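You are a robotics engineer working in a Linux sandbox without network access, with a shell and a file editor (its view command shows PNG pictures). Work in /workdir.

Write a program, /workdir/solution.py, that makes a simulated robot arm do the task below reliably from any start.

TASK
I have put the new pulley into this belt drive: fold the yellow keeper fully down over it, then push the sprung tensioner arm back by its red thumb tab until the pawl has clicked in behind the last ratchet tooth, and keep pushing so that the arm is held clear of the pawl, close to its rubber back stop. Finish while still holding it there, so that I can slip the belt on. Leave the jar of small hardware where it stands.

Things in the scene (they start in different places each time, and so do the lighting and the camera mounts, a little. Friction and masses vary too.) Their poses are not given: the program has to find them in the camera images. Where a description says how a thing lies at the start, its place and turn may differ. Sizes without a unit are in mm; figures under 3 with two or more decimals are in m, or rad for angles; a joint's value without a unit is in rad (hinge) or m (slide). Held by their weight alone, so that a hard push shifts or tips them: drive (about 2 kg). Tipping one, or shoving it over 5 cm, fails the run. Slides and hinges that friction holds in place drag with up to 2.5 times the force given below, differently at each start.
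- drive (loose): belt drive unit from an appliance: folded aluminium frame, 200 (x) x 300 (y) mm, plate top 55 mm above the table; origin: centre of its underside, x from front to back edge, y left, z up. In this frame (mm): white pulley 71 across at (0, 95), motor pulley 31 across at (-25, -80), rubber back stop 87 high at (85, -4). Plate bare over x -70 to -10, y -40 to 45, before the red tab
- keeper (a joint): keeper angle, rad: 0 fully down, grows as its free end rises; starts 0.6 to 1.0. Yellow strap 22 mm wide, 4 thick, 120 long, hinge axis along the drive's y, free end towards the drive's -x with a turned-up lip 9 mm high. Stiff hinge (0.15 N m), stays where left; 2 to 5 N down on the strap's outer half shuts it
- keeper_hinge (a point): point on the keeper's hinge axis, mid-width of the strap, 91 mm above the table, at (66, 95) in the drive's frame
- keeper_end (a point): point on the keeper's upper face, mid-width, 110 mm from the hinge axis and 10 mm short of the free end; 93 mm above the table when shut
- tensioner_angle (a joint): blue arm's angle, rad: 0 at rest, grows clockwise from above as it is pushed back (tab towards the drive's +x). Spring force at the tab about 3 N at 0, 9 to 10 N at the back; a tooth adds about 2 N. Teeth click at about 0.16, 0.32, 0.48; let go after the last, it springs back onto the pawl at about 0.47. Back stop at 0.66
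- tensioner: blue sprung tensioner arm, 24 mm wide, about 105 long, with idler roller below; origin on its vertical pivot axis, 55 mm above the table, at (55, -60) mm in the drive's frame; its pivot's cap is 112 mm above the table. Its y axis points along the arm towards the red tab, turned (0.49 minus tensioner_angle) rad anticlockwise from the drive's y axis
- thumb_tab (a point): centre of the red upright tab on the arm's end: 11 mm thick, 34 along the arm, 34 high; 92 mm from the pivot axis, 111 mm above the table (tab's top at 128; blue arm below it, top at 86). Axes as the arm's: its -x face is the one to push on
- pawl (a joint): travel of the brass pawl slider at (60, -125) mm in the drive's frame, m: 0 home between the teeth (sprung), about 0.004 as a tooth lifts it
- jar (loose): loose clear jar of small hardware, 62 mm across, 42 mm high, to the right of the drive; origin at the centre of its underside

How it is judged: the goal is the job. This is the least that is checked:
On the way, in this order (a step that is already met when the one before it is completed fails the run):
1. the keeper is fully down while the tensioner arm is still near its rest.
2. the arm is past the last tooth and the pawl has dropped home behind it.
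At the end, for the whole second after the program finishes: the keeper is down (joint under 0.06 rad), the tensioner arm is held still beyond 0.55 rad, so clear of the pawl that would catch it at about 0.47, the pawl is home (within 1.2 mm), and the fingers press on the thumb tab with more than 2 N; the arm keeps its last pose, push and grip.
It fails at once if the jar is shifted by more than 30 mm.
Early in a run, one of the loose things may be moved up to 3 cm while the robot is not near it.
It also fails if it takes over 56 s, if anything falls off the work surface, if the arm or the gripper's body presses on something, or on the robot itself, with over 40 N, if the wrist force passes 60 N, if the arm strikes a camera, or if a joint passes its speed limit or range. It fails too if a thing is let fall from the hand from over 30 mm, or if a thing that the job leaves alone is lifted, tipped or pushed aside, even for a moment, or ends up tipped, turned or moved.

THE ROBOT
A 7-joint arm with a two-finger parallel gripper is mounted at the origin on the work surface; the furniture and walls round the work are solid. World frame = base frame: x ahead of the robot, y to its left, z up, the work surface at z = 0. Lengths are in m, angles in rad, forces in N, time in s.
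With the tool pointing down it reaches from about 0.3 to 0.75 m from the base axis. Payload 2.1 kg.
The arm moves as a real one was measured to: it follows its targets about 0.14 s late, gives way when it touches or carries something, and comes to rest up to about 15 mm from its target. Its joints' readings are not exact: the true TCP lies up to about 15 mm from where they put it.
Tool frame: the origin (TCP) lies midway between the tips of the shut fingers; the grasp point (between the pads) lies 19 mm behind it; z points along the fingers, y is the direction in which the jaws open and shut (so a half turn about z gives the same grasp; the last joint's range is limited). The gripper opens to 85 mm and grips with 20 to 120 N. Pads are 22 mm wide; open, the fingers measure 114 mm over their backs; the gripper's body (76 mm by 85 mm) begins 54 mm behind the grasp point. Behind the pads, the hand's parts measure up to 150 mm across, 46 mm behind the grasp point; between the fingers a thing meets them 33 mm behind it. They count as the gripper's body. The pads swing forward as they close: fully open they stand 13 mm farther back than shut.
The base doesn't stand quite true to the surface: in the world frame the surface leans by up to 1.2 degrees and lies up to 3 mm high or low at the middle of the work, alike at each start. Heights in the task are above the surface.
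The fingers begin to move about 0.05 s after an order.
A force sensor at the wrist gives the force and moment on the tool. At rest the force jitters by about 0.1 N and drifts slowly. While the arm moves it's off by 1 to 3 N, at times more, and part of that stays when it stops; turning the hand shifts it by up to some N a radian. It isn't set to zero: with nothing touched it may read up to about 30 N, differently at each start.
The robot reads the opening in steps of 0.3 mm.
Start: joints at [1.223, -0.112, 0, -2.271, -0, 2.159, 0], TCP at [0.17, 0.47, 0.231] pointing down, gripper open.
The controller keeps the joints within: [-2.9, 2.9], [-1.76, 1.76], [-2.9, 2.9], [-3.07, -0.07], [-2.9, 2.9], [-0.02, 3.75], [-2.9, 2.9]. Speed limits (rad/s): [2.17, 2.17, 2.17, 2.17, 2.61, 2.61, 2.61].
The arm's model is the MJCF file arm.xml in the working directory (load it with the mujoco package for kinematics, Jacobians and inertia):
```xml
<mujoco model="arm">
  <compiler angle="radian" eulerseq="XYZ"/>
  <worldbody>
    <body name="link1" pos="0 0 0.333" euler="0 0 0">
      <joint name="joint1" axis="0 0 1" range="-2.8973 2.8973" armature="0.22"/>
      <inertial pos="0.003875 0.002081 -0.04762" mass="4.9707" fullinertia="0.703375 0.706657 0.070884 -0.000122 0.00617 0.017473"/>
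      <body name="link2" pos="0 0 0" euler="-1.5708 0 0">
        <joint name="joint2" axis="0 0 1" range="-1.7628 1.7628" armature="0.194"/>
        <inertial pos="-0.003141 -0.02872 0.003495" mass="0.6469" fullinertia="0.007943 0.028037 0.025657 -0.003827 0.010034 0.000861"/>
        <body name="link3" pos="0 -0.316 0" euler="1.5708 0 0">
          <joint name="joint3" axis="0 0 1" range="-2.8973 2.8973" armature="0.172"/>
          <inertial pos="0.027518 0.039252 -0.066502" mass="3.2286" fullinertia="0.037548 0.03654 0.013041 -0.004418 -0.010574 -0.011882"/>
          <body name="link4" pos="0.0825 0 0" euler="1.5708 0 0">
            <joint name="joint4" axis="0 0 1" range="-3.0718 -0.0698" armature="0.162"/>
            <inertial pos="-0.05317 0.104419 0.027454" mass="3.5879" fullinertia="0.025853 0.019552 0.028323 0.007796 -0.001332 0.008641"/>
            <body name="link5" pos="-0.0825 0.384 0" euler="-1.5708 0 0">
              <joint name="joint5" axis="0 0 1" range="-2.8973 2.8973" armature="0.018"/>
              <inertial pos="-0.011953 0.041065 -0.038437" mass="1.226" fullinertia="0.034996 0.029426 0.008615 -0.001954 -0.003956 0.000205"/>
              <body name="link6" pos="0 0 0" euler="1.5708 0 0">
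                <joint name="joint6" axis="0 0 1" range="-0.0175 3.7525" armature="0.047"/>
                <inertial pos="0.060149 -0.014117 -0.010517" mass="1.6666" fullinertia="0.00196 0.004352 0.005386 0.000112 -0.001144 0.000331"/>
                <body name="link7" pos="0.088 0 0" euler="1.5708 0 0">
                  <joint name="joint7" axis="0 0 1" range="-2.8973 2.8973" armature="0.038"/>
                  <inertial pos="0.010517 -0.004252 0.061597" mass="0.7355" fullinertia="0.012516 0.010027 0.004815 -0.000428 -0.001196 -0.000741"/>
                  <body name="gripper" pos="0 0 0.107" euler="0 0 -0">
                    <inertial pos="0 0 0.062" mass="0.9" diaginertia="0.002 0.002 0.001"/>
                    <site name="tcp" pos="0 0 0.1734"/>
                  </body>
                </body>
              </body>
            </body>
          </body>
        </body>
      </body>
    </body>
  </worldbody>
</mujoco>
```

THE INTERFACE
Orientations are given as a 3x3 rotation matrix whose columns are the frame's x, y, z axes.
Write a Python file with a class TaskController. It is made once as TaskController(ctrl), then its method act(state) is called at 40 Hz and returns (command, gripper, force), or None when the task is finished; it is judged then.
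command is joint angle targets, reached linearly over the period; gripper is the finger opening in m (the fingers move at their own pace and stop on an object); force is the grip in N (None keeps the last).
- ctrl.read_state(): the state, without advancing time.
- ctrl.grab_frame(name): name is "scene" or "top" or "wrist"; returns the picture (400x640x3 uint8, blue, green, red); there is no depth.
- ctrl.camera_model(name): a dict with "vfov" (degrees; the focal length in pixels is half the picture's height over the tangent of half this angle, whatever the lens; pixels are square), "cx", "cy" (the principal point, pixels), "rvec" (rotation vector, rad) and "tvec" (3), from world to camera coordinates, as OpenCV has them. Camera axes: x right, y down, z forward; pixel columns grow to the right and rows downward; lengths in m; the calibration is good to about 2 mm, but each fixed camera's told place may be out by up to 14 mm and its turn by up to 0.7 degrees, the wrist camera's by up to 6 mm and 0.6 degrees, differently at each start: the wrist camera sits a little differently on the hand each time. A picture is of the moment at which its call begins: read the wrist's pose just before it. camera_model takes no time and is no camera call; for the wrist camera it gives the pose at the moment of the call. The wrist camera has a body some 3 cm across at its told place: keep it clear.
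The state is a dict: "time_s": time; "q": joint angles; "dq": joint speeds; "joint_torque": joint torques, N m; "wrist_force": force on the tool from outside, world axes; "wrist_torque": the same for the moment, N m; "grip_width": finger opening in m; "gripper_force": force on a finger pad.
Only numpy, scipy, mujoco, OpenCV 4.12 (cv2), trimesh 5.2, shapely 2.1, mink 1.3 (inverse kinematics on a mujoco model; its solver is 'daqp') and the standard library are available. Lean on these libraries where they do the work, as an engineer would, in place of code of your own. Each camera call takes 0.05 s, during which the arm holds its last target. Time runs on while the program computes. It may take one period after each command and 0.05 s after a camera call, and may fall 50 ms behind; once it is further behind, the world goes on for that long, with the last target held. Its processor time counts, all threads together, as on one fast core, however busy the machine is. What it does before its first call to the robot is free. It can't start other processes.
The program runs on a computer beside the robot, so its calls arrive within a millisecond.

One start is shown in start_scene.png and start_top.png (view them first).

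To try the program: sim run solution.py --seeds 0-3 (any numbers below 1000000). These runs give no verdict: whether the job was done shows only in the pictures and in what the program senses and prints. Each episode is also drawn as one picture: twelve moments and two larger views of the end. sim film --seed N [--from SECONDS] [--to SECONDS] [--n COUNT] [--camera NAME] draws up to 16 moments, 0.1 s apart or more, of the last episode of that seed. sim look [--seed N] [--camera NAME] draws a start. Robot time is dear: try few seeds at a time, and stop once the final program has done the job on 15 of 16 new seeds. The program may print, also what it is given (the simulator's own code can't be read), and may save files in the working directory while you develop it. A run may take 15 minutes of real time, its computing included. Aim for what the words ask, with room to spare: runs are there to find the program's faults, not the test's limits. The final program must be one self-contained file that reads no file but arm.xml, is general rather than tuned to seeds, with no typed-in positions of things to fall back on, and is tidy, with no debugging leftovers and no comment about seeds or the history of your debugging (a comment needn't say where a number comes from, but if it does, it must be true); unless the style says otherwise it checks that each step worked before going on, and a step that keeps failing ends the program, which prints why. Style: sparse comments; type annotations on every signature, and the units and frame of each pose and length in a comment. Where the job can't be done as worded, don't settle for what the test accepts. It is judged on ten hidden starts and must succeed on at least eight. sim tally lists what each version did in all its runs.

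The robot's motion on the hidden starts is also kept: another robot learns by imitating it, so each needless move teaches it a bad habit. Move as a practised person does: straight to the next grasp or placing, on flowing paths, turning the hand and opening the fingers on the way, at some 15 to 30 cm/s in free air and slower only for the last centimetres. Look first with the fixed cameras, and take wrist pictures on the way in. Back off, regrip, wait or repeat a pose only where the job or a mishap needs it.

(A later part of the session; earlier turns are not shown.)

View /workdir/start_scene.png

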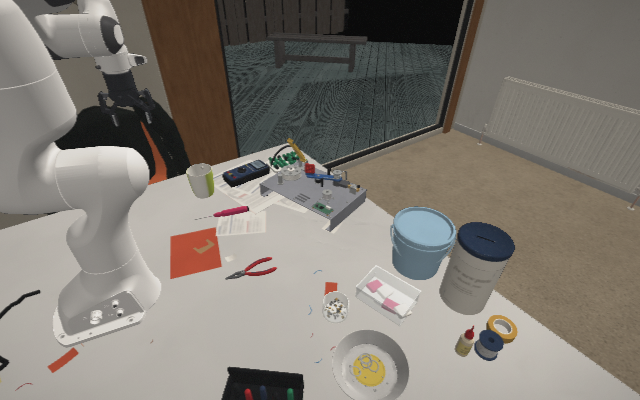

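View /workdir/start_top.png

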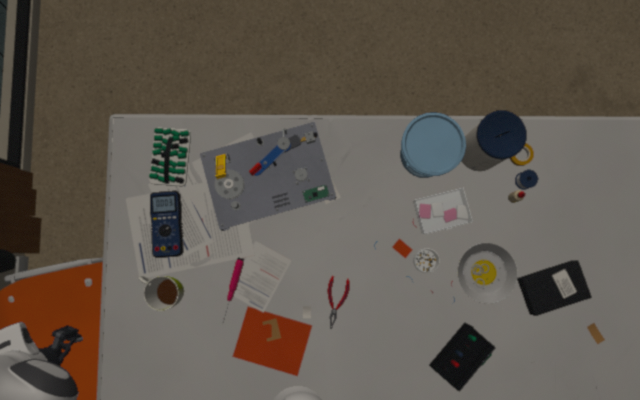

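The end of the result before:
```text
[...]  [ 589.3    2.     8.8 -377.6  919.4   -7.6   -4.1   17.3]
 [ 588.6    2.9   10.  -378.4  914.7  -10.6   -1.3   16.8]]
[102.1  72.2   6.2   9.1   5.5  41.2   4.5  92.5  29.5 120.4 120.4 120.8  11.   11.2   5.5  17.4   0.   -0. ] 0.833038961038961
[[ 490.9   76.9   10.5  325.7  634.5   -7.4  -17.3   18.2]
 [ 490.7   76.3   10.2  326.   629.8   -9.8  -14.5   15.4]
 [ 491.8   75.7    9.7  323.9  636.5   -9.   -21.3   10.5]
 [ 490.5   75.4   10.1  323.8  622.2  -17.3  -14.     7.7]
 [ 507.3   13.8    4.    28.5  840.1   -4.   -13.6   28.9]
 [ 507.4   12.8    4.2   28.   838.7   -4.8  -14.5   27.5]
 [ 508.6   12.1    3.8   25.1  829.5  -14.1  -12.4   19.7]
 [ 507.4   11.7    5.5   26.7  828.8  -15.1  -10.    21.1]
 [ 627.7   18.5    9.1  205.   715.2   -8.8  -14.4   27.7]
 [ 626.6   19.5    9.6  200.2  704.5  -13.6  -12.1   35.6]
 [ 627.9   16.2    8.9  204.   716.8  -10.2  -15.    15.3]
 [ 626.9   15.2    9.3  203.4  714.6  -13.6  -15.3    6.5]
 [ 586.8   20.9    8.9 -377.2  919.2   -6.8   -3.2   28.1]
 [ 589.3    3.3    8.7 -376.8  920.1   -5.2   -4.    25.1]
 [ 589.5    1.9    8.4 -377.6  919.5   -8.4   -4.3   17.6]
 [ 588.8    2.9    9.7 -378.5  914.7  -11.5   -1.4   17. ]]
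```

```bash
cd /workdir; cat > solution.py <<'E'
"""Fold the belt drive's keeper down, then push the tensioner back and hold it there.

Lengths are in m, angles in rad, forces in N and times in s unless marked otherwise.
World frame: the robot's base, as the joint readings give it.
Drive frame: centre of the drive's underside, x to its back edge, y left, z up.
A hand pose is (x, y, z, yaw) of the TCP with the fingers pointing down.
"""
from collections import deque
from itertools import product
from typing import Any, Callable, Generator, Iterable, Optional

import cv2
import mink
import mujoco
import numpy as np
from scipy.interpolate import BSpline
from scipy.spatial.transform import Rotation

Array = np.ndarray
Motion = Generator[None, None, Any]  # yields once per control period

PERIOD = 0.025
ARM_LAG = 0.14
GRIP_FORCE = 60.0

HINGE = np.array([0.066, 0.095, 0.091])  # m, drive frame
PIVOT = np.array([0.055, -0.060, 0.055])  # m, drive frame
REST_HEADING = 0.49  # rad from the drive's y axis to the resting tensioner
STRAP_FACE = 0.002  # m above the hinge axis, keeper shut
TAB_RADIUS = 0.092  # m from the pivot axis
TAB_FACE = 0.0055  # m from the tab's centre
PAD_HALF_WIDTH = 0.011  # m along tool x

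PRESS_RADIUS = 0.098  # m from the hinge axis to the fingers' leading edge
PUSH_HEIGHT = 0.103  # m, drive frame z of the fingertips on the tab
KEEPER_SEAT_FORCE = 9.0
KEEPER_SHUT = 0.05
HOLD_ANGLE = 0.63
HOLD_BAND = (0.595, 0.68)
PUSH_FORCE_LIMIT = 17.0
BUMP_FORCE = 22.0
ATTEMPTS = 3

# A drive state: origin (m, world), yaw, pitch, roll, keeper angle, tensioner angle (rad).
X, Y, Z, YAW, PITCH, ROLL, KEEPER, TENSIONER = range(8)


class TaskFailed(Exception):
    pass


def turn(axis: str, angle: Any) -> Array:
    return Rotation.from_euler(axis, angle).as_matrix()


def corners(x: Iterable[float], y: Iterable[float], z: Iterable[float]) -> Array:
    """All combinations of the given coordinates (mm), in m."""
    return np.array(list(product(x, y, z))) * 1e-3


# Convex pieces of each part (mm): the keeper about its hinge, the tab and arm about the pivot,
# the plate in the drive frame. Ribs and roundings are fitted to wrist pictures.
SHAPES = {
    "keeper": [
        corners((-120, 0), (-11, 11), (-2, 2)),
        corners((-102, -5), (-11, 11), (-2, 6)),
        corners((-120.5, -117), (-11, 11), (0, 9)),
        np.vstack([corners((-5.5, 5.5), (-11, 11), (-2, 2)), corners((-2, 2), (-11, 11), (-5.5, 5.5))]),
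    ],
    "tab": [np.vstack([
        corners((-5.5, 5.5), (79, 105), (45, 68)),
        corners((-1, 1), (74.6, 109.4), (45, 68)),
        corners((-1, 1), (79, 105), (41, 72.5)),
        corners((-3.6, 3.6), (76.5, 107.5), (43, 70.5)),
    ])],
    "arm": [np.vstack([
        corners((-11.2, 11.2), (0, 92.5), (29.5, 31)),
        corners((-8.5, 8.5), (101,), (29.5, 31)),
        corners((0,), (104.5,), (29.5, 31)),
    ])],
    "plate": [corners((-100, 100), (-150, 150), (55,))],
}
PIECES: dict[str, list[Array]] = {}  # each piece's rows in the stacked vertex list
_rows = 0
for _part, _pieces in SHAPES.items():
    for _piece in _pieces:
        PIECES.setdefault(_part, []).append(_rows + np.arange(len(_piece)))
        _rows += len(_piece)
COLOURED = ("keeper", "tab", "arm")


def vertices(states: Array) -> Array:
    """World positions (m) of the model's vertices, for each row of drive states."""
    tensioner = (turn("z", REST_HEADING - states[:, [TENSIONER]]), PIVOT)
    mounts = {"keeper": (turn("y", states[:, [KEEPER]]), HINGE), "tab": tensioner, "arm": tensioner,
              "plate": (np.tile(np.eye(3), (len(states), 1, 1)), np.zeros(3))}
    local = [np.vstack(SHAPES[part]) @ mounts[part][0].swapaxes(1, 2) + mounts[part][1] for part in SHAPES]
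    return np.hstack(local) @ turn("ZYX", states[:, YAW:KEEPER]).swapaxes(1, 2) + states[:, None, :3]


class Camera:
    def __init__(self, model: dict) -> None:
        self.rotation = cv2.Rodrigues(np.asarray(model["rvec"], float))[0]  # world to camera
        self.position = -self.rotation.T @ np.asarray(model["tvec"])  # m, world
        self.focal = 200 / np.tan(np.radians(model["vfov"]) / 2)  # px
        self.centre = np.array([model["cx"], model["cy"]])  # px

    def project(self, points: Array) -> Array:
        """World points (m) to pixels."""
        local = (points - self.position) @ self.rotation.T
        return self.focal * local[..., :2] / local[..., 2:] + self.centre

    def at_height(self, pixel: Array, height: float) -> Array:
        """World point (m) seen at a pixel, given its world z (m)."""
        ray = np.append((pixel - self.centre) / self.focal, 1) @ self.rotation
        return self.position + ray * (height - self.position[2]) / ray[2]


def inside(pixels: Array, margin: float) -> Array:
    return ((pixels > margin) & (pixels < np.array([639, 399]) - margin)).all(axis=-1)


class Picture:
    """One camera picture, and the fit of the drive's model to the outlines in it."""

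    def __init__(self, image: Array, camera: Camera, shows_hand: bool) -> None:
        self.image, self.camera = image, camera
        hue, saturation, value = cv2.split(cv2.cvtColor(image, cv2.COLOR_BGR2HSV))
        masks = {"keeper": (hue > 14) & (hue < 33) & (saturation > 155),
                 "tab": ((hue < 8) | (hue > 172)) & (saturation > 150),
                 "arm": (hue > 98) & (hue < 120) & (saturation > 125)}
        self.masks = {part: (mask & (value > 30)).astype(np.uint8) for part, mask in masks.items()}
        self.contours = {part: [c[:, 0] for c in cv2.findContours(mask, cv2.RETR_EXTERNAL, cv2.CHAIN_APPROX_NONE)[0]
                                if len(c) > 12] for part, mask in self.masks.items()}
        self.hidden = np.zeros(value.shape, np.uint8)
        if shows_hand:
            hand = np.array([[205, 255], [305, 255], [315, 335], [450, 375], [450, 399], [0, 399], [0, 375], [155, 335]])
            cv2.fillPoly(self.hidden, [hand], 1)
            self.hidden = cv2.dilate(self.hidden & ((value < 75) & (saturation < 100)), np.ones((9, 9), np.uint8))

    def search(self) -> Optional[Array]:
        """Rough drive state from the yellow, red and blue blobs laid out most like the drive's."""
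        state = np.zeros(8)
        state[KEEPER] = 0.8
        points = vertices(state[None])[0]
        model = np.array([points[PIECES[part][0]].mean(axis=0) for part in COLOURED])  # m, drive frame
        model[2, :2] = (model[1, :2] + PIVOT[:2]) / 2
        blobs = []
        for part, height in zip(COLOURED, model[:, 2]):
            scale = (self.camera.position[2] - height) / self.camera.focal  # m per px
            blobs.append([self.camera.at_height(c.mean(axis=0), height)[:2] @ [1, 1j] for c in self.contours[part]
                          if 1e-4 < cv2.contourArea(c) * scale ** 2 < 4e-3])
        seen = np.array(list(product(*blobs)))  # complex numbers x + iy
        if not len(seen):
            return None
        layout = model[:, :2] @ [1, 1j]
        spin = np.exp(1j * np.angle(seen @ (layout - layout.mean()).conj()))
        origin = seen.mean(axis=1) - spin * layout.mean()
        misfit = np.linalg.norm(origin[:, None] + spin[:, None] * layout - seen, axis=1)
        best = misfit.argmin()
        state[[X, Y, YAW]] = origin[best].real, origin[best].imag, np.angle(spin[best])
        return state if misfit[best] < 0.025 else None

    def fit(self, guess: Array, spread: Array, wide: bool) -> Optional[Array]:
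        """Drive state that explains the picture, or None. `spread` is the guess's uncertainty."""
        outlines = self._colour_outlines(guess)
        if "keeper" not in outlines or (wide and len(outlines) < len(COLOURED)):
            return None
        state = guess
        if wide:
            sliding = spread * [1, 1, 0.1, 1, 0.1, 0.1, 0.3, 1]
            state, _ = self._refine(outlines, state, guess, sliding, (60, 40, 30, 20, 12))
        state, _ = self._refine(outlines, state, guess, spread, (8, 5, 3, 2, 1.5))
        for reach, scales in ((10, (4, 2, 1, 1)), (4, (1, 1, 1))):
            outlines["plate"] = self._plate_outline(state, reach)
            state, share = self._refine(outlines, state, guess, spread, scales)
        return state if share > 0.55 else None

    def _colour_outlines(self, state: Array) -> dict[str, Array]:
        pixels = self.camera.project(vertices(state[None])[0])
        outlines = {}
        for part in COLOURED:
            hull = cv2.convexHull(pixels[np.concatenate(PIECES[part])].astype(np.float32))[:, 0]
            area = cv2.contourArea(hull)
            sized = [c for c in self.contours[part] if 0.1 * area < cv2.contourArea(c) < 2 * area]
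            if not sized:
                continue
            contour = min(sized, key=lambda c: np.linalg.norm(c.mean(axis=0) - hull.mean(axis=0)))
            if -cv2.pointPolygonTest(hull, tuple(contour.mean(axis=0)), True) > 80:
                continue
            covered = self.hidden
            if part == "arm":
                covered = covered | cv2.dilate(self.masks["tab"], np.ones((7, 7), np.uint8))
            contour = contour[inside(contour, 1) & (covered[contour[:, 1], contour[:, 0]] == 0)]
            if len(contour):
                outlines[part] = contour[::1 + len(contour) // 160].astype(float)
        return outlines

    def _plate_outline(self, state: Array, reach: int) -> Array:
        """Strongest colour steps within `reach` px of the plate's predicted edges."""
        quad = self.camera.project(vertices(state[None])[0])[PIECES["plate"][0][[0, 1, 3, 2]]]
        offsets = np.arange(-reach, reach + 0.1, 0.5)
        found = [np.zeros((0, 2))]
        for start, end in zip(quad, np.roll(quad, -1, axis=0)):
            points = np.linspace(start, end, 54)[2:-2]
            points = points[inside(points, reach + 2)]
            points = points[self.hidden[points[:, 1].astype(int), points[:, 0].astype(int)] == 0]
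            if not len(points):
                continue
            normal = (end - start)[::-1] * [1, -1] / np.linalg.norm(end - start)
            normal *= np.sign(normal @ (start - quad.mean(axis=0)))
            grid = (points[:, None] + offsets[:, None] * normal).astype(np.float32)
            profile = cv2.remap(self.image, grid, None, cv2.INTER_LINEAR).astype(float)
            step = np.linalg.norm(profile[:, 4:] - profile[:, :-4], axis=2)
            edge = offsets[2:-2][step.argmax(axis=1)] - 0.5  # like contours, half a pixel inside
            found.append((points + edge[:, None] * normal)[step.max(axis=1) > 12])
        return np.vstack(found)

    def _refine(self, outlines: dict[str, Array], state: Array, guess: Array, spread: Array,
                scales: tuple[float, ...]) -> tuple[Array, float]:
        """Robust Gauss-Newton steps, one per outlier scale (px). Also returns the share of inliers."""
        nudge = 1e-5
        points = np.vstack(list(outlines.values()))
        for scale in scales:
            pixels = self.camera.project(vertices(state + nudge * np.eye(9, 8, -1)))
            ends = np.vstack([nearest_edges(seen, pixels[0], PIECES[part]) for part, seen in outlines.items()])
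            along, offset = pixels[:, ends[:, 1]] - pixels[:, ends[:, 0]], points - pixels[:, ends[:, 0]]
            gaps = (offset[..., 0] * along[..., 1] - offset[..., 1] * along[..., 0]) / np.linalg.norm(along, axis=2)
            residual, jacobian = gaps[0] + 0.5, (gaps[1:] - gaps[0]) / nudge
            weighted = jacobian / (9 * scale * (1 + (residual / scale) ** 2))
            state = state - np.linalg.solve(weighted @ jacobian.T + np.diag(spread ** -2),
                                            weighted @ residual + (state - guess) / spread ** 2)
        return state, float(np.mean(np.abs(residual) < 1.5))


def nearest_edges(points: Array, pixels: Array, pieces: list[Array]) -> Array:
    """For each point (px), the two vertex rows of the silhouette edge it belongs to."""
    distances, edges = [], []
    for rows in pieces:
        hull = rows[cv2.convexHull(pixels[rows].astype(np.float32), returnPoints=False)[:, 0]]
        ends = np.column_stack([hull, np.roll(hull, -1)])
        along = pixels[ends[:, 1]] - pixels[hull]
        normals = along[:, ::-1] * [1, -1] / np.linalg.norm(along, axis=1, keepdims=True)
        outside = points @ normals.T - (pixels[hull] * normals).sum(axis=1)
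        distances.append(outside.max(axis=1))
        edges.append(ends[outside.argmax(axis=1)])
    return np.array(edges)[np.argmin(distances, axis=0), np.arange(len(points))]


class Arm:
    """Turns hand poses into joint targets, with feedback against friction and contact sag."""

    GAIN = 0.7
    INTEGRAL_GAIN = 4.0  # 1/s

    def __init__(self) -> None:
        self.model = mujoco.MjModel.from_xml_path("arm.xml")
        self.data = mujoco.MjData(self.model)
        self.plan = mink.Configuration(self.model)
        self.task = mink.FrameTask("tcp", "site", position_cost=1.0, orientation_cost=0.3)
        self.limits = [mink.ConfigurationLimit(self.model)]
        self.history: deque[Array] = deque(maxlen=20)  # rows of (time, planned joints)
        self.trim = np.zeros(7)
        self.command = np.zeros(7)

    def hand_pose(self, joints: Array) -> Array:
        """Hand pose in the world frame."""
        self.data.qpos[:] = joints
        mujoco.mj_kinematics(self.model, self.data)
        axes = self.data.site("tcp").xmat
        return np.append(self.data.site("tcp").xpos, np.arctan2(axes[3], axes[0]))

    def start(self, state: dict) -> None:
        self.command = np.array(state["q"])
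        self.plan.update(self.command)
        self.history.append(np.append(state["time_s"], self.command))

    def track(self, pose: Array, state: dict, lead: float = 0.0) -> None:
        """Aim at a hand pose (world) that is due `lead` s later than usual."""
        rotation = mink.SO3.from_matrix(turn("z", pose[3]) @ np.diag([1.0, -1.0, -1.0]))
        self.task.set_target(mink.SE3.from_rotation_and_translation(rotation, pose[:3]))
        for _ in range(2):
            velocity = mink.solve_ik(self.plan, [self.task], PERIOD, "daqp", damping=1e-5, limits=self.limits)
            self.plan.integrate_inplace(velocity, PERIOD)
        self.history.append(np.append(state["time_s"] + PERIOD + lead, self.plan.q))
        times, *planned = np.array(self.history).T
        error = np.array([np.interp(state["time_s"] - ARM_LAG, times, joint) for joint in planned]) - state["q"]
        self.trim = np.clip(self.trim + self.INTEGRAL_GAIN * PERIOD * error, -0.15, 0.15)
        self.command = self.plan.q + self.GAIN * error + self.trim


def keeper_pose(angle: float) -> Array:
    """Hand pose (drive frame) with the fingers' front edge on the keeper at this angle."""
    edge = HINGE + turn("y", angle) @ [-PRESS_RADIUS, 0, STRAP_FACE]
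    return np.append(edge + [PAD_HALF_WIDTH, 0, 0], 0.0)


def tab_pose(angle: float) -> Array:
    """Hand pose (drive frame) with the fingers flat on the tab at this tensioner angle."""
    heading = REST_HEADING - angle
    place = PIVOT + turn("z", heading) @ [-TAB_FACE - PAD_HALF_WIDTH, TAB_RADIUS, 0]
    return np.array([place[0], place[1], PUSH_HEIGHT, heading])


def tab_angle(pose: Array) -> float:
    """The tensioner angle for which tab_pose lies nearest to a hand pose (drive frame)."""
    bearing = np.arctan2(PIVOT[0] - pose[0], pose[1] - PIVOT[1])
    return float(REST_HEADING + np.arctan2(TAB_FACE + PAD_HALF_WIDTH, TAB_RADIUS) - bearing)


class Path:
    """Smooth curve through hand poses (drive frame) that rounds the corners between its ends."""

    def __init__(self, poses: list[Array]) -> None:
        degree = min(3, len(poses) - 1)
        knots = np.r_[[0.0] * degree, np.linspace(0, 1, len(poses) - degree + 1), [1.0] * degree]
        self.poses = BSpline(knots, np.array(poses), degree)(np.linspace(0, 1, 600))
        self.stations = np.r_[0, np.linalg.norm(np.diff(self.poses[:, :3], axis=0), axis=1).cumsum()]  # m
        self.length = float(self.stations[-1])

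    def pose(self, station: float) -> Array:
        return np.array([np.interp(station, self.stations, column) for column in self.poses.T])

    def station(self, pose: Array) -> float:
        return float(self.stations[np.linalg.norm(self.poses[:, :3] - pose[:3], axis=1).argmin()])


def slowing(fast: float, slow: float, distance: float) -> float:
    """Speed (m/s) from which gentle braking reaches `slow` after `distance` m."""
    return min(fast, float(np.sqrt(slow ** 2 + 2 * 0.3 * max(distance, 0.0))))


class TaskController:
    def __init__(self, ctrl: Any) -> None:
        cv2.setNumThreads(1)
        self.ctrl = ctrl
        self.arm = Arm()
        self.state = ctrl.read_state()
        self.arm.start(self.state)
        self.drive = np.zeros(8)  # latest estimate of the drive state
        self.frame = np.zeros(8)  # drive state the hand moves by; glides after the estimate
        self.frame_rate = np.zeros(8)
        self.target = np.zeros(4)  # hand pose, drive frame
        self.speed = 0.0  # m/s
        self.force_zero = np.array(self.state["wrist_force"])
        self.forces: deque[Array] = deque([self.force_zero], maxlen=12)
        self.job = self._do_job()

    def act(self, state: dict) -> Optional[tuple[Array, float, float]]:
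        self.state = state
        self.forces.append(np.array(state["wrist_force"]))
        try:
            next(self.job)
        except StopIteration:
            return None
        except TaskFailed as reason:
            print(f"Giving up: {reason}")
            return None
        return self.arm.command, 0.0, GRIP_FORCE

    def _do_job(self) -> Motion:
        yield from self._find_drive()
        yield from self._reach_keeper()
        for _ in range(ATTEMPTS):
            yield from self._fold_keeper()
            if (yield from self._leave_keeper()):
                break
            yield from self._return_to_keeper()
        else:
            raise TaskFailed("the keeper will not stay down")
        yield from self._push_tensioner()
        yield from self._hold_tensioner()

    # Sensing

    def _hand(self) -> Array:
        """Measured hand pose, drive frame."""
        pose = self.arm.hand_pose(self.state["q"])
        place = (pose[:3] - self.frame[:3]) @ turn("ZYX", self.frame[YAW:KEEPER])
        return np.append(place, pose[3] - self.frame[YAW])

    def _force(self) -> Array:
        """Contact force on the hand, drive frame."""
        return (np.mean(list(self.forces)[-2:], axis=0) - self.force_zero) @ turn("z", self.frame[YAW])

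    def _zero_force(self) -> None:
        self.force_zero = np.mean(self.forces, axis=0)

    def _push_force(self) -> float:
        heading = self.target[3]
        return float(-self._force()[:2] @ [np.cos(heading), np.sin(heading)])

    def _picture(self, name: str) -> Picture:
        camera = Camera(self.ctrl.camera_model(name))
        picture = Picture(self.ctrl.grab_frame(name), camera, shows_hand=name == "wrist")
        self.state = self.ctrl.read_state()
        return picture

    def _look(self, spread: tuple[float, ...], wide: bool = False) -> Optional[Array]:
        return self._picture("wrist").fit(self.drive, np.array(spread), wide)

    # Motion

    def _aim(self, pose: Array, elapsed: float = PERIOD, lead: float = 0.0) -> None:
        """Command a hand pose (drive frame)."""
        rate = 9.0  # 1/s, critically damped
        for _ in range(round(elapsed / PERIOD)):
            self.frame_rate += PERIOD * (rate ** 2 * (self.drive - self.frame) - 2 * rate * self.frame_rate)
            self.frame = self.frame + PERIOD * self.frame_rate
        self.target = pose
        place = self.frame[:3] + turn("ZYX", self.frame[YAW:KEEPER]) @ pose[:3]
        self.arm.track(np.append(place, pose[3] + self.frame[YAW]), self.state, lead)

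    def _follow(self, path: Path, speed_at: Callable[[float], float], done: Callable[[float], bool] = lambda _: False,
                looks: Iterable[float] = (), look: Callable[[], Any] = lambda: None) -> Motion:
        """Run along a path until it ends or is `done` (returns True), calling `look` at the given stations (m)."""
        station, elapsed, pending = 0.0, PERIOD, sorted(looks)
        while station < path.length:
            if np.linalg.norm(self._force()) > BUMP_FORCE:
                yield from self._ease_off()
                raise TaskFailed("the hand ran into something")
            if done(station):
                return True
            # The arm's target stands still during a picture, so it runs ahead just before one.
            lead = PERIOD if pending and station >= pending[0] else 0.0
            self.speed += np.clip(speed_at(station) - self.speed, -1.0 * elapsed, 0.7 * elapsed)
            station += self.speed * elapsed
            self._aim(path.pose(station + self.speed * lead), elapsed, lead)
            before = self.state["time_s"]
            yield
            if lead:
                pending.pop(0)
                look()
            elapsed = min(self.state["time_s"] - before, 4 * PERIOD)
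        return False

    def _ease_off(self) -> Motion:
        self.arm.command = np.array(self.state["q"])
        yield

    def _stay(self, duration: float) -> Motion:
        self.speed = 0.0
        for _ in range(round(duration / PERIOD)):
            self._aim(self.target)
            yield

    # Steps

    def _find_drive(self) -> Motion:
        for _ in range(ATTEMPTS):
            picture = self._picture("top")
            guess = picture.search()
            spread = np.array([0.03, 0.03, 0.001, 0.2, 0.005, 0.005, 0.3, 0.003])
            found = None if guess is None else picture.fit(guess, spread, wide=True)
            if found is not None:
                self.drive, self.frame = found, found.copy()
                self.target = self._hand()
                return
            for _ in range(12):
                yield
        raise TaskFailed("the drive is not to be seen in the top picture")

    def _reach_keeper(self) -> Motion:
        """Swing in over the keeper to just behind its upper face, placing the drive on the way."""
        sightings = []

        def look() -> None:
            found = self._look((0.03, 0.03, 0.012, 0.2, 0.012, 0.012, 0.05, 0.003), wide=True)
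            sightings.append(found is not None)
            if found is not None:
                self.drive = found

        def speed_at(station: float) -> float:
            left = path.length - station
            behind = np.linalg.norm(self.drive[:3] - self.frame[:3])
            return slowing(0.30, 0.09, left - 0.03) * (0.3 if left < 0.05 and behind > 0.008 else 1.0)

        entry = keeper_pose(self.drive[KEEPER] + 0.12)
        over = entry + [0.0, 0.055, 0.095, 0.0]
        rise = 0.6 * self.target + 0.4 * over
        rise[2] = max(over[2], self.target[2])
        path = Path([self.target, rise, over, entry + [0.016, 0, 0.055, 0], entry + [0.012, 0, 0.014, 0], entry])
        yield from self._follow(path, speed_at, looks=path.length - np.array([0.15, 0.09, 0.04]), look=look)
        if not any(sightings):
            raise TaskFailed("the wrist camera does not find the drive")
        self.entry_angle = self.drive[KEEPER] + 0.12

    def _fold_keeper(self) -> Motion:
        """Follow the keeper's arc and press until it seats."""
        self._zero_force()
        shut = keeper_pose(0.0)
        arc = [keeper_pose(angle) for angle in np.linspace(self.entry_angle, 0.0, 8)[1:]]
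        path = Path([self.target, *arc, shut - [0, 0, 0.012, 0], shut - [0, 0, 0.03, 0]])
        seat = path.station(shut)
        seated = yield from self._follow(
            path, lambda station: slowing(0.10, 0.03, seat - 0.006 - station),
            lambda _: self._force()[2] > KEEPER_SEAT_FORCE and self._hand()[2] < shut[2] + 0.02)
        self.speed = 0.0
        if not seated:
            yield from self._follow(Path([self.target, shut + [0, 0, 0.05, 0]]), lambda _: 0.08)
            raise TaskFailed("the fingers missed the keeper")
        self.touch = self._hand()

    def _leave_keeper(self) -> Motion:
        """Lift off and swing round in front of the tab. Returns whether the keeper is down."""
        def look() -> None:
            found = self._look((0.005, 0.005, 0.002, 0.02, 0.008, 0.008, 0.2, 0.003))
            if found is not None:
                self.drive = found

        self.drive[KEEPER] = 0.0
        entry = tab_pose(-0.11)
        lift = keeper_pose(0.0) + [0, 0, 0.035, 0]
        path = Path([self.target, lift, np.array([-0.030, 0.045, 0.125, 0.2]),
                     entry + [-0.024, -0.008, 0.002, -0.1], entry])
        yield from self._follow(path, lambda station: slowing(0.16, 0.05, path.length - 0.025 - station),
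                                lambda _: self.drive[KEEPER] > KEEPER_SHUT,
                                looks=[path.station(np.array([-0.027, 0.055, 0.122]))], look=look)
        return self.drive[KEEPER] <= KEEPER_SHUT

    def _return_to_keeper(self) -> Motion:
        self.entry_angle = self.drive[KEEPER] + 0.25
        entry = keeper_pose(self.entry_angle)
        path = Path([self.target, np.r_[self.target[:2], entry[2] + 0.05, 0], entry + [0.01, 0, 0.05, 0], entry])
        yield from self._follow(path, lambda _: 0.10)

    def _see_tensioner(self) -> Optional[float]:
        """Tensioner angle in a wrist picture, less the angle that the hand's place implies."""
        implied = tab_angle(self._hand())
        guess = self.drive.copy()
        guess[TENSIONER] = implied + self.slack
        found = self._picture("wrist").fit(guess, np.array([0.005, 0.005, 0.003, 0.03, 0.01, 0.01, 0.03, 0.1]), False)
        self.seen = found
        if found is None:
            return None
        self.slack = found[TENSIONER] - implied
        return float(found[TENSIONER])

    def _push_tensioner(self) -> Motion:
        """Push the tab round its arc, aiming by the tensioner angle seen on the way."""
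        self._zero_force()
        self.slack = 0.0
        path = Path([self.target, *(tab_pose(angle) for angle in np.linspace(-0.05, 0.8, 14))])

        def left(station: float) -> float:
            return path.station(tab_pose(HOLD_ANGLE - self.slack)) - station

        yield from self._follow(
            path, lambda station: min(0.05, 0.008 + 3.0 * left(station)),
            lambda station: left(station) <= 0 or self._push_force() > PUSH_FORCE_LIMIT,
            looks=[path.station(tab_pose(angle)) for angle in (0.3, 0.5)], look=self._see_tensioner)

    def _hold_tensioner(self) -> Motion:
        yield from self._stay(0.4)
        for _ in range(8):
            yield
        angle = self._see_tensioner()
        print(f"Holding the tensioner at {angle} rad with {self._push_force():.1f} N")
E
cat > hooks.py <<'E'

import pickle as _pk, time as _tm
_Base=TaskController; _fit=Picture.fit; _ref=Picture._refine; _PICS=[]; _NOW=[0]
def _ref2(s,o,*a):
    r=_ref(s,o,*a); s.dbg=(dict(o),r); return r
def _fit2(s,g,sp,wide):
    t=_tm.process_time(); s.dbg=None; r=_fit(s,g,sp,wide)
    _PICS.append(dict(t=_NOW[0],img=s.image,cam=vars(s.camera),guess=g.copy(),spread=sp,wide=wide,dbg=s.dbg,ok=r is not None))
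    print(f'{_NOW[0]:.2f}', r is not None, None if s.dbg is None else (np.round(s.dbg[1][0]*1e3).astype(int).tolist(), round(s.dbg[1][1],2), {k:len(v) for k,v in s.dbg[0].items()}), f'{_tm.process_time()-t:.3f}')
    return r
Picture.fit=_fit2; Picture._refine=_ref2
class TaskController(_Base):
    def __init__(s,c): super().__init__(c); s.log=[]; s.id=f"{s.state['wrist_force'][0]:.0f}_{s.state['wrist_force'][1]:.0f}_{s.state['wrist_force'][2]:.0f}"; print('id',s.id)
    def act(s,st):
        _NOW[0]=st['time_s']; r=super().act(st)
        g=s.job.gi_yieldfrom
        s.log.append(dict(t=s.state['time_s'],hand=s._hand(),tgt=s.target.copy(),F=s._force(),push=s._push_force(),q=s.state['q'],cmd=s.arm.command.copy(),w=s.arm.hand_pose(s.state['q']),ph=g.__name__ if g else ''))
        if r is None:
            print('touch',getattr(s,'touch',None),'slack',getattr(s,'slack',None))
            _pk.dump((s.log,_PICS),open(f'd/r_{s.id}.pkl','wb'))
        return r
E
cat > plot.py <<'E'
import pickle,sys,cv2,numpy as np
import solution as S
log,pics=pickle.load(open(f'd/r_{sys.argv[1]}.pkl','rb'))
ims=[]
for p in pics:
    im=cv2.convertScaleAbs(p['img'],alpha=1.4); c=S.Camera.__new__(S.Camera); vars(c).update(p['cam'])
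    if p['dbg']:
        px=c.project(S.vertices(p['dbg'][1][0][None])[0])
        for k in S.PIECES:
            for r in S.PIECES[k]: cv2.polylines(im,[cv2.convexHull((px[r]*16).astype(np.int32))],True,(0,255,0),1,cv2.LINE_AA,4)
        for o in p['dbg'][0].values():
            for q in o: cv2.circle(im,tuple(np.round(q).astype(int)),1,(255,0,255),-1)
    cv2.putText(im,f"{p['t']:.2f} {p['ok']}",(5,20),0,.6,(0,0,255),2); ims.append(im)
t=np.array([l['t'] for l in log]); A=lambda k:np.array([l[k] for l in log])
def chart(Ys,lo,hi,name):
    im=np.full((400,960,3),255,np.uint8)
    for v in np.linspace(lo,hi,9): y=int(390-380*(v-lo)/(hi-lo)); cv2.line(im,(0,y),(960,y),(220,)*3); cv2.putText(im,f'{v:.3g}',(0,y),0,.4,(0,0,0))
    for s in range(int(t[-1])+1): x=int(30+920*s/t[-1]); cv2.line(im,(x,0),(x,400),(220,)*3)
    for y,c in zip(Ys,[(0,0,255),(0,160,0),(255,0,0),(0,0,0)]): cv2.polylines(im,[np.c_[30+920*t/t[-1],390-380*(y-lo)/(hi-lo)].astype(np.int32)],False,c,1,cv2.LINE_AA)
    cv2.putText(im,name,(60,20),0,.6,(0,0,0)); return im
tg=np.array([np.interp(t-.165,t,c) for c in A('tgt').T]).T
v=np.linalg.norm(np.gradient(A('w')[:,:3],t,axis=0),axis=1)
while len(ims)%3: ims.append(ims[0]*0)
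rows=[np.hstack(ims[i:i+3]) for i in range(0,len(ims),3)]
rows.append(np.hstack([chart([*A('F').T,A('push')],-16,16,'force'),chart(((A('hand')-tg)*1e3).T[:3],-12,12,'err mm')]))
rows.append(np.hstack([chart([v],0,.4,'speed'),chart((A('hand')*1e3).T[:3],-50,270,'hand')]))
cv2.imwrite('m.png',np.vstack(rows))
E
cat solution.py hooks.py > dev.py; sim run dev.py --seeds 0-1
```

```text
seed 0: ran (10.72 s)
  peaks (forces smoothed over 0.04 s; joint_speed as a share of its limit): {'wrist_N': 14.87, 'joint_speed': 0.36}
  printed:
    id 4_7_-12
    0.00 True ([581, 17, 0, -390, 0, 0, 942, 0], 0.94, {'keeper': 62, 'tab': 30, 'arm': 55, 'plate': 200}) 0.025
    2.10 True ([586, 24, 11, -383, -8, 24, 923, -2], 0.9, {'keeper': 83, 'tab': 145, 'arm': 81, 'plate': 96}) 0.023
    2.33 True ([587, 23, 10, -379, -9, 33, 922, -3], 0.89, {'keeper': 102, 'tab': 141, 'arm': 138, 'plate': 112}) 0.035
    2.62 True ([587, 21, 8, -377, -9, 27, 922, -4], 0.88, {'keeper': 147, 'tab': 145, 'arm': 133, 'plate': 88}) 0.032
    5.38 True ([588, -9, 9, -358, -9, 42, 285, -4], 0.66, {'keeper': 106, 'tab': 104, 'arm': 117, 'plate': 31}) 0.021
    Giving up: the fingers missed the keeper
    touch [-0.02547145  0.09680821  0.08391972 -0.00577412] slack None
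seed 1: ran (9.32 s, 0.1 s of it while the program computed)
  peaks (forces smoothed over 0.04 s; joint_speed as a share of its limit): {'wrist_N': 11.1, 'joint_speed': 0.43}
  printed:
    id 1_-7_-3
    0.00 True ([580, 42, 0, 195, 1, 1, 728, 0], 0.99, {'keeper': 83, 'tab': 27, 'arm': 43, 'plate': 200}) 0.036
    1.77 False None 0.000
    2.00 True ([604, 28, 9, 199, -18, 24, 718, -1], 0.93, {'keeper': 134, 'tab': 152, 'arm': 95, 'plate': 94}) 0.019
    2.33 True ([627, 18, 9, 202, -24, 27, 725, -3], 0.88, {'keeper': 102, 'tab': 159, 'arm': 144, 'plate': 110}) 0.018
    4.80 True ([627, 17, 7, 205, -25, 17, -3, -4], 0.89, {'keeper': 114, 'tab': 142, 'arm': 123, 'plate': 78}) 0.013
    6.45 True ([628, 17, 9, 209, -29, 4, 5, 204], 0.6, {'keeper': 137, 'tab': 17, 'arm': 136, 'plate': 58}) 0.025
    6.83 True ([627, 15, 11, 201, -36, 1, 8, 418], 0.58, {'keeper': 158, 'tab': 15, 'arm': 141, 'plate': 53}) 0.028
    7.88 False ([623, 24, 7, 175, -31, 10, 5, 642], 0.44, {'keeper': 138, 'tab': 19, 'arm': 152, 'plate': 39}) 0.027
    Holding the tensioner at None rad with 9.5 N
    touch [-0.02559382  0.09655346  0.09000629  0.00077519] slack 0.03136001682291706
seed 0 drawn, picture: /workdir/pics/film_7_0.png
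seed 1 drawn, picture: /workdir/pics/film_7_1.png
2 run
```

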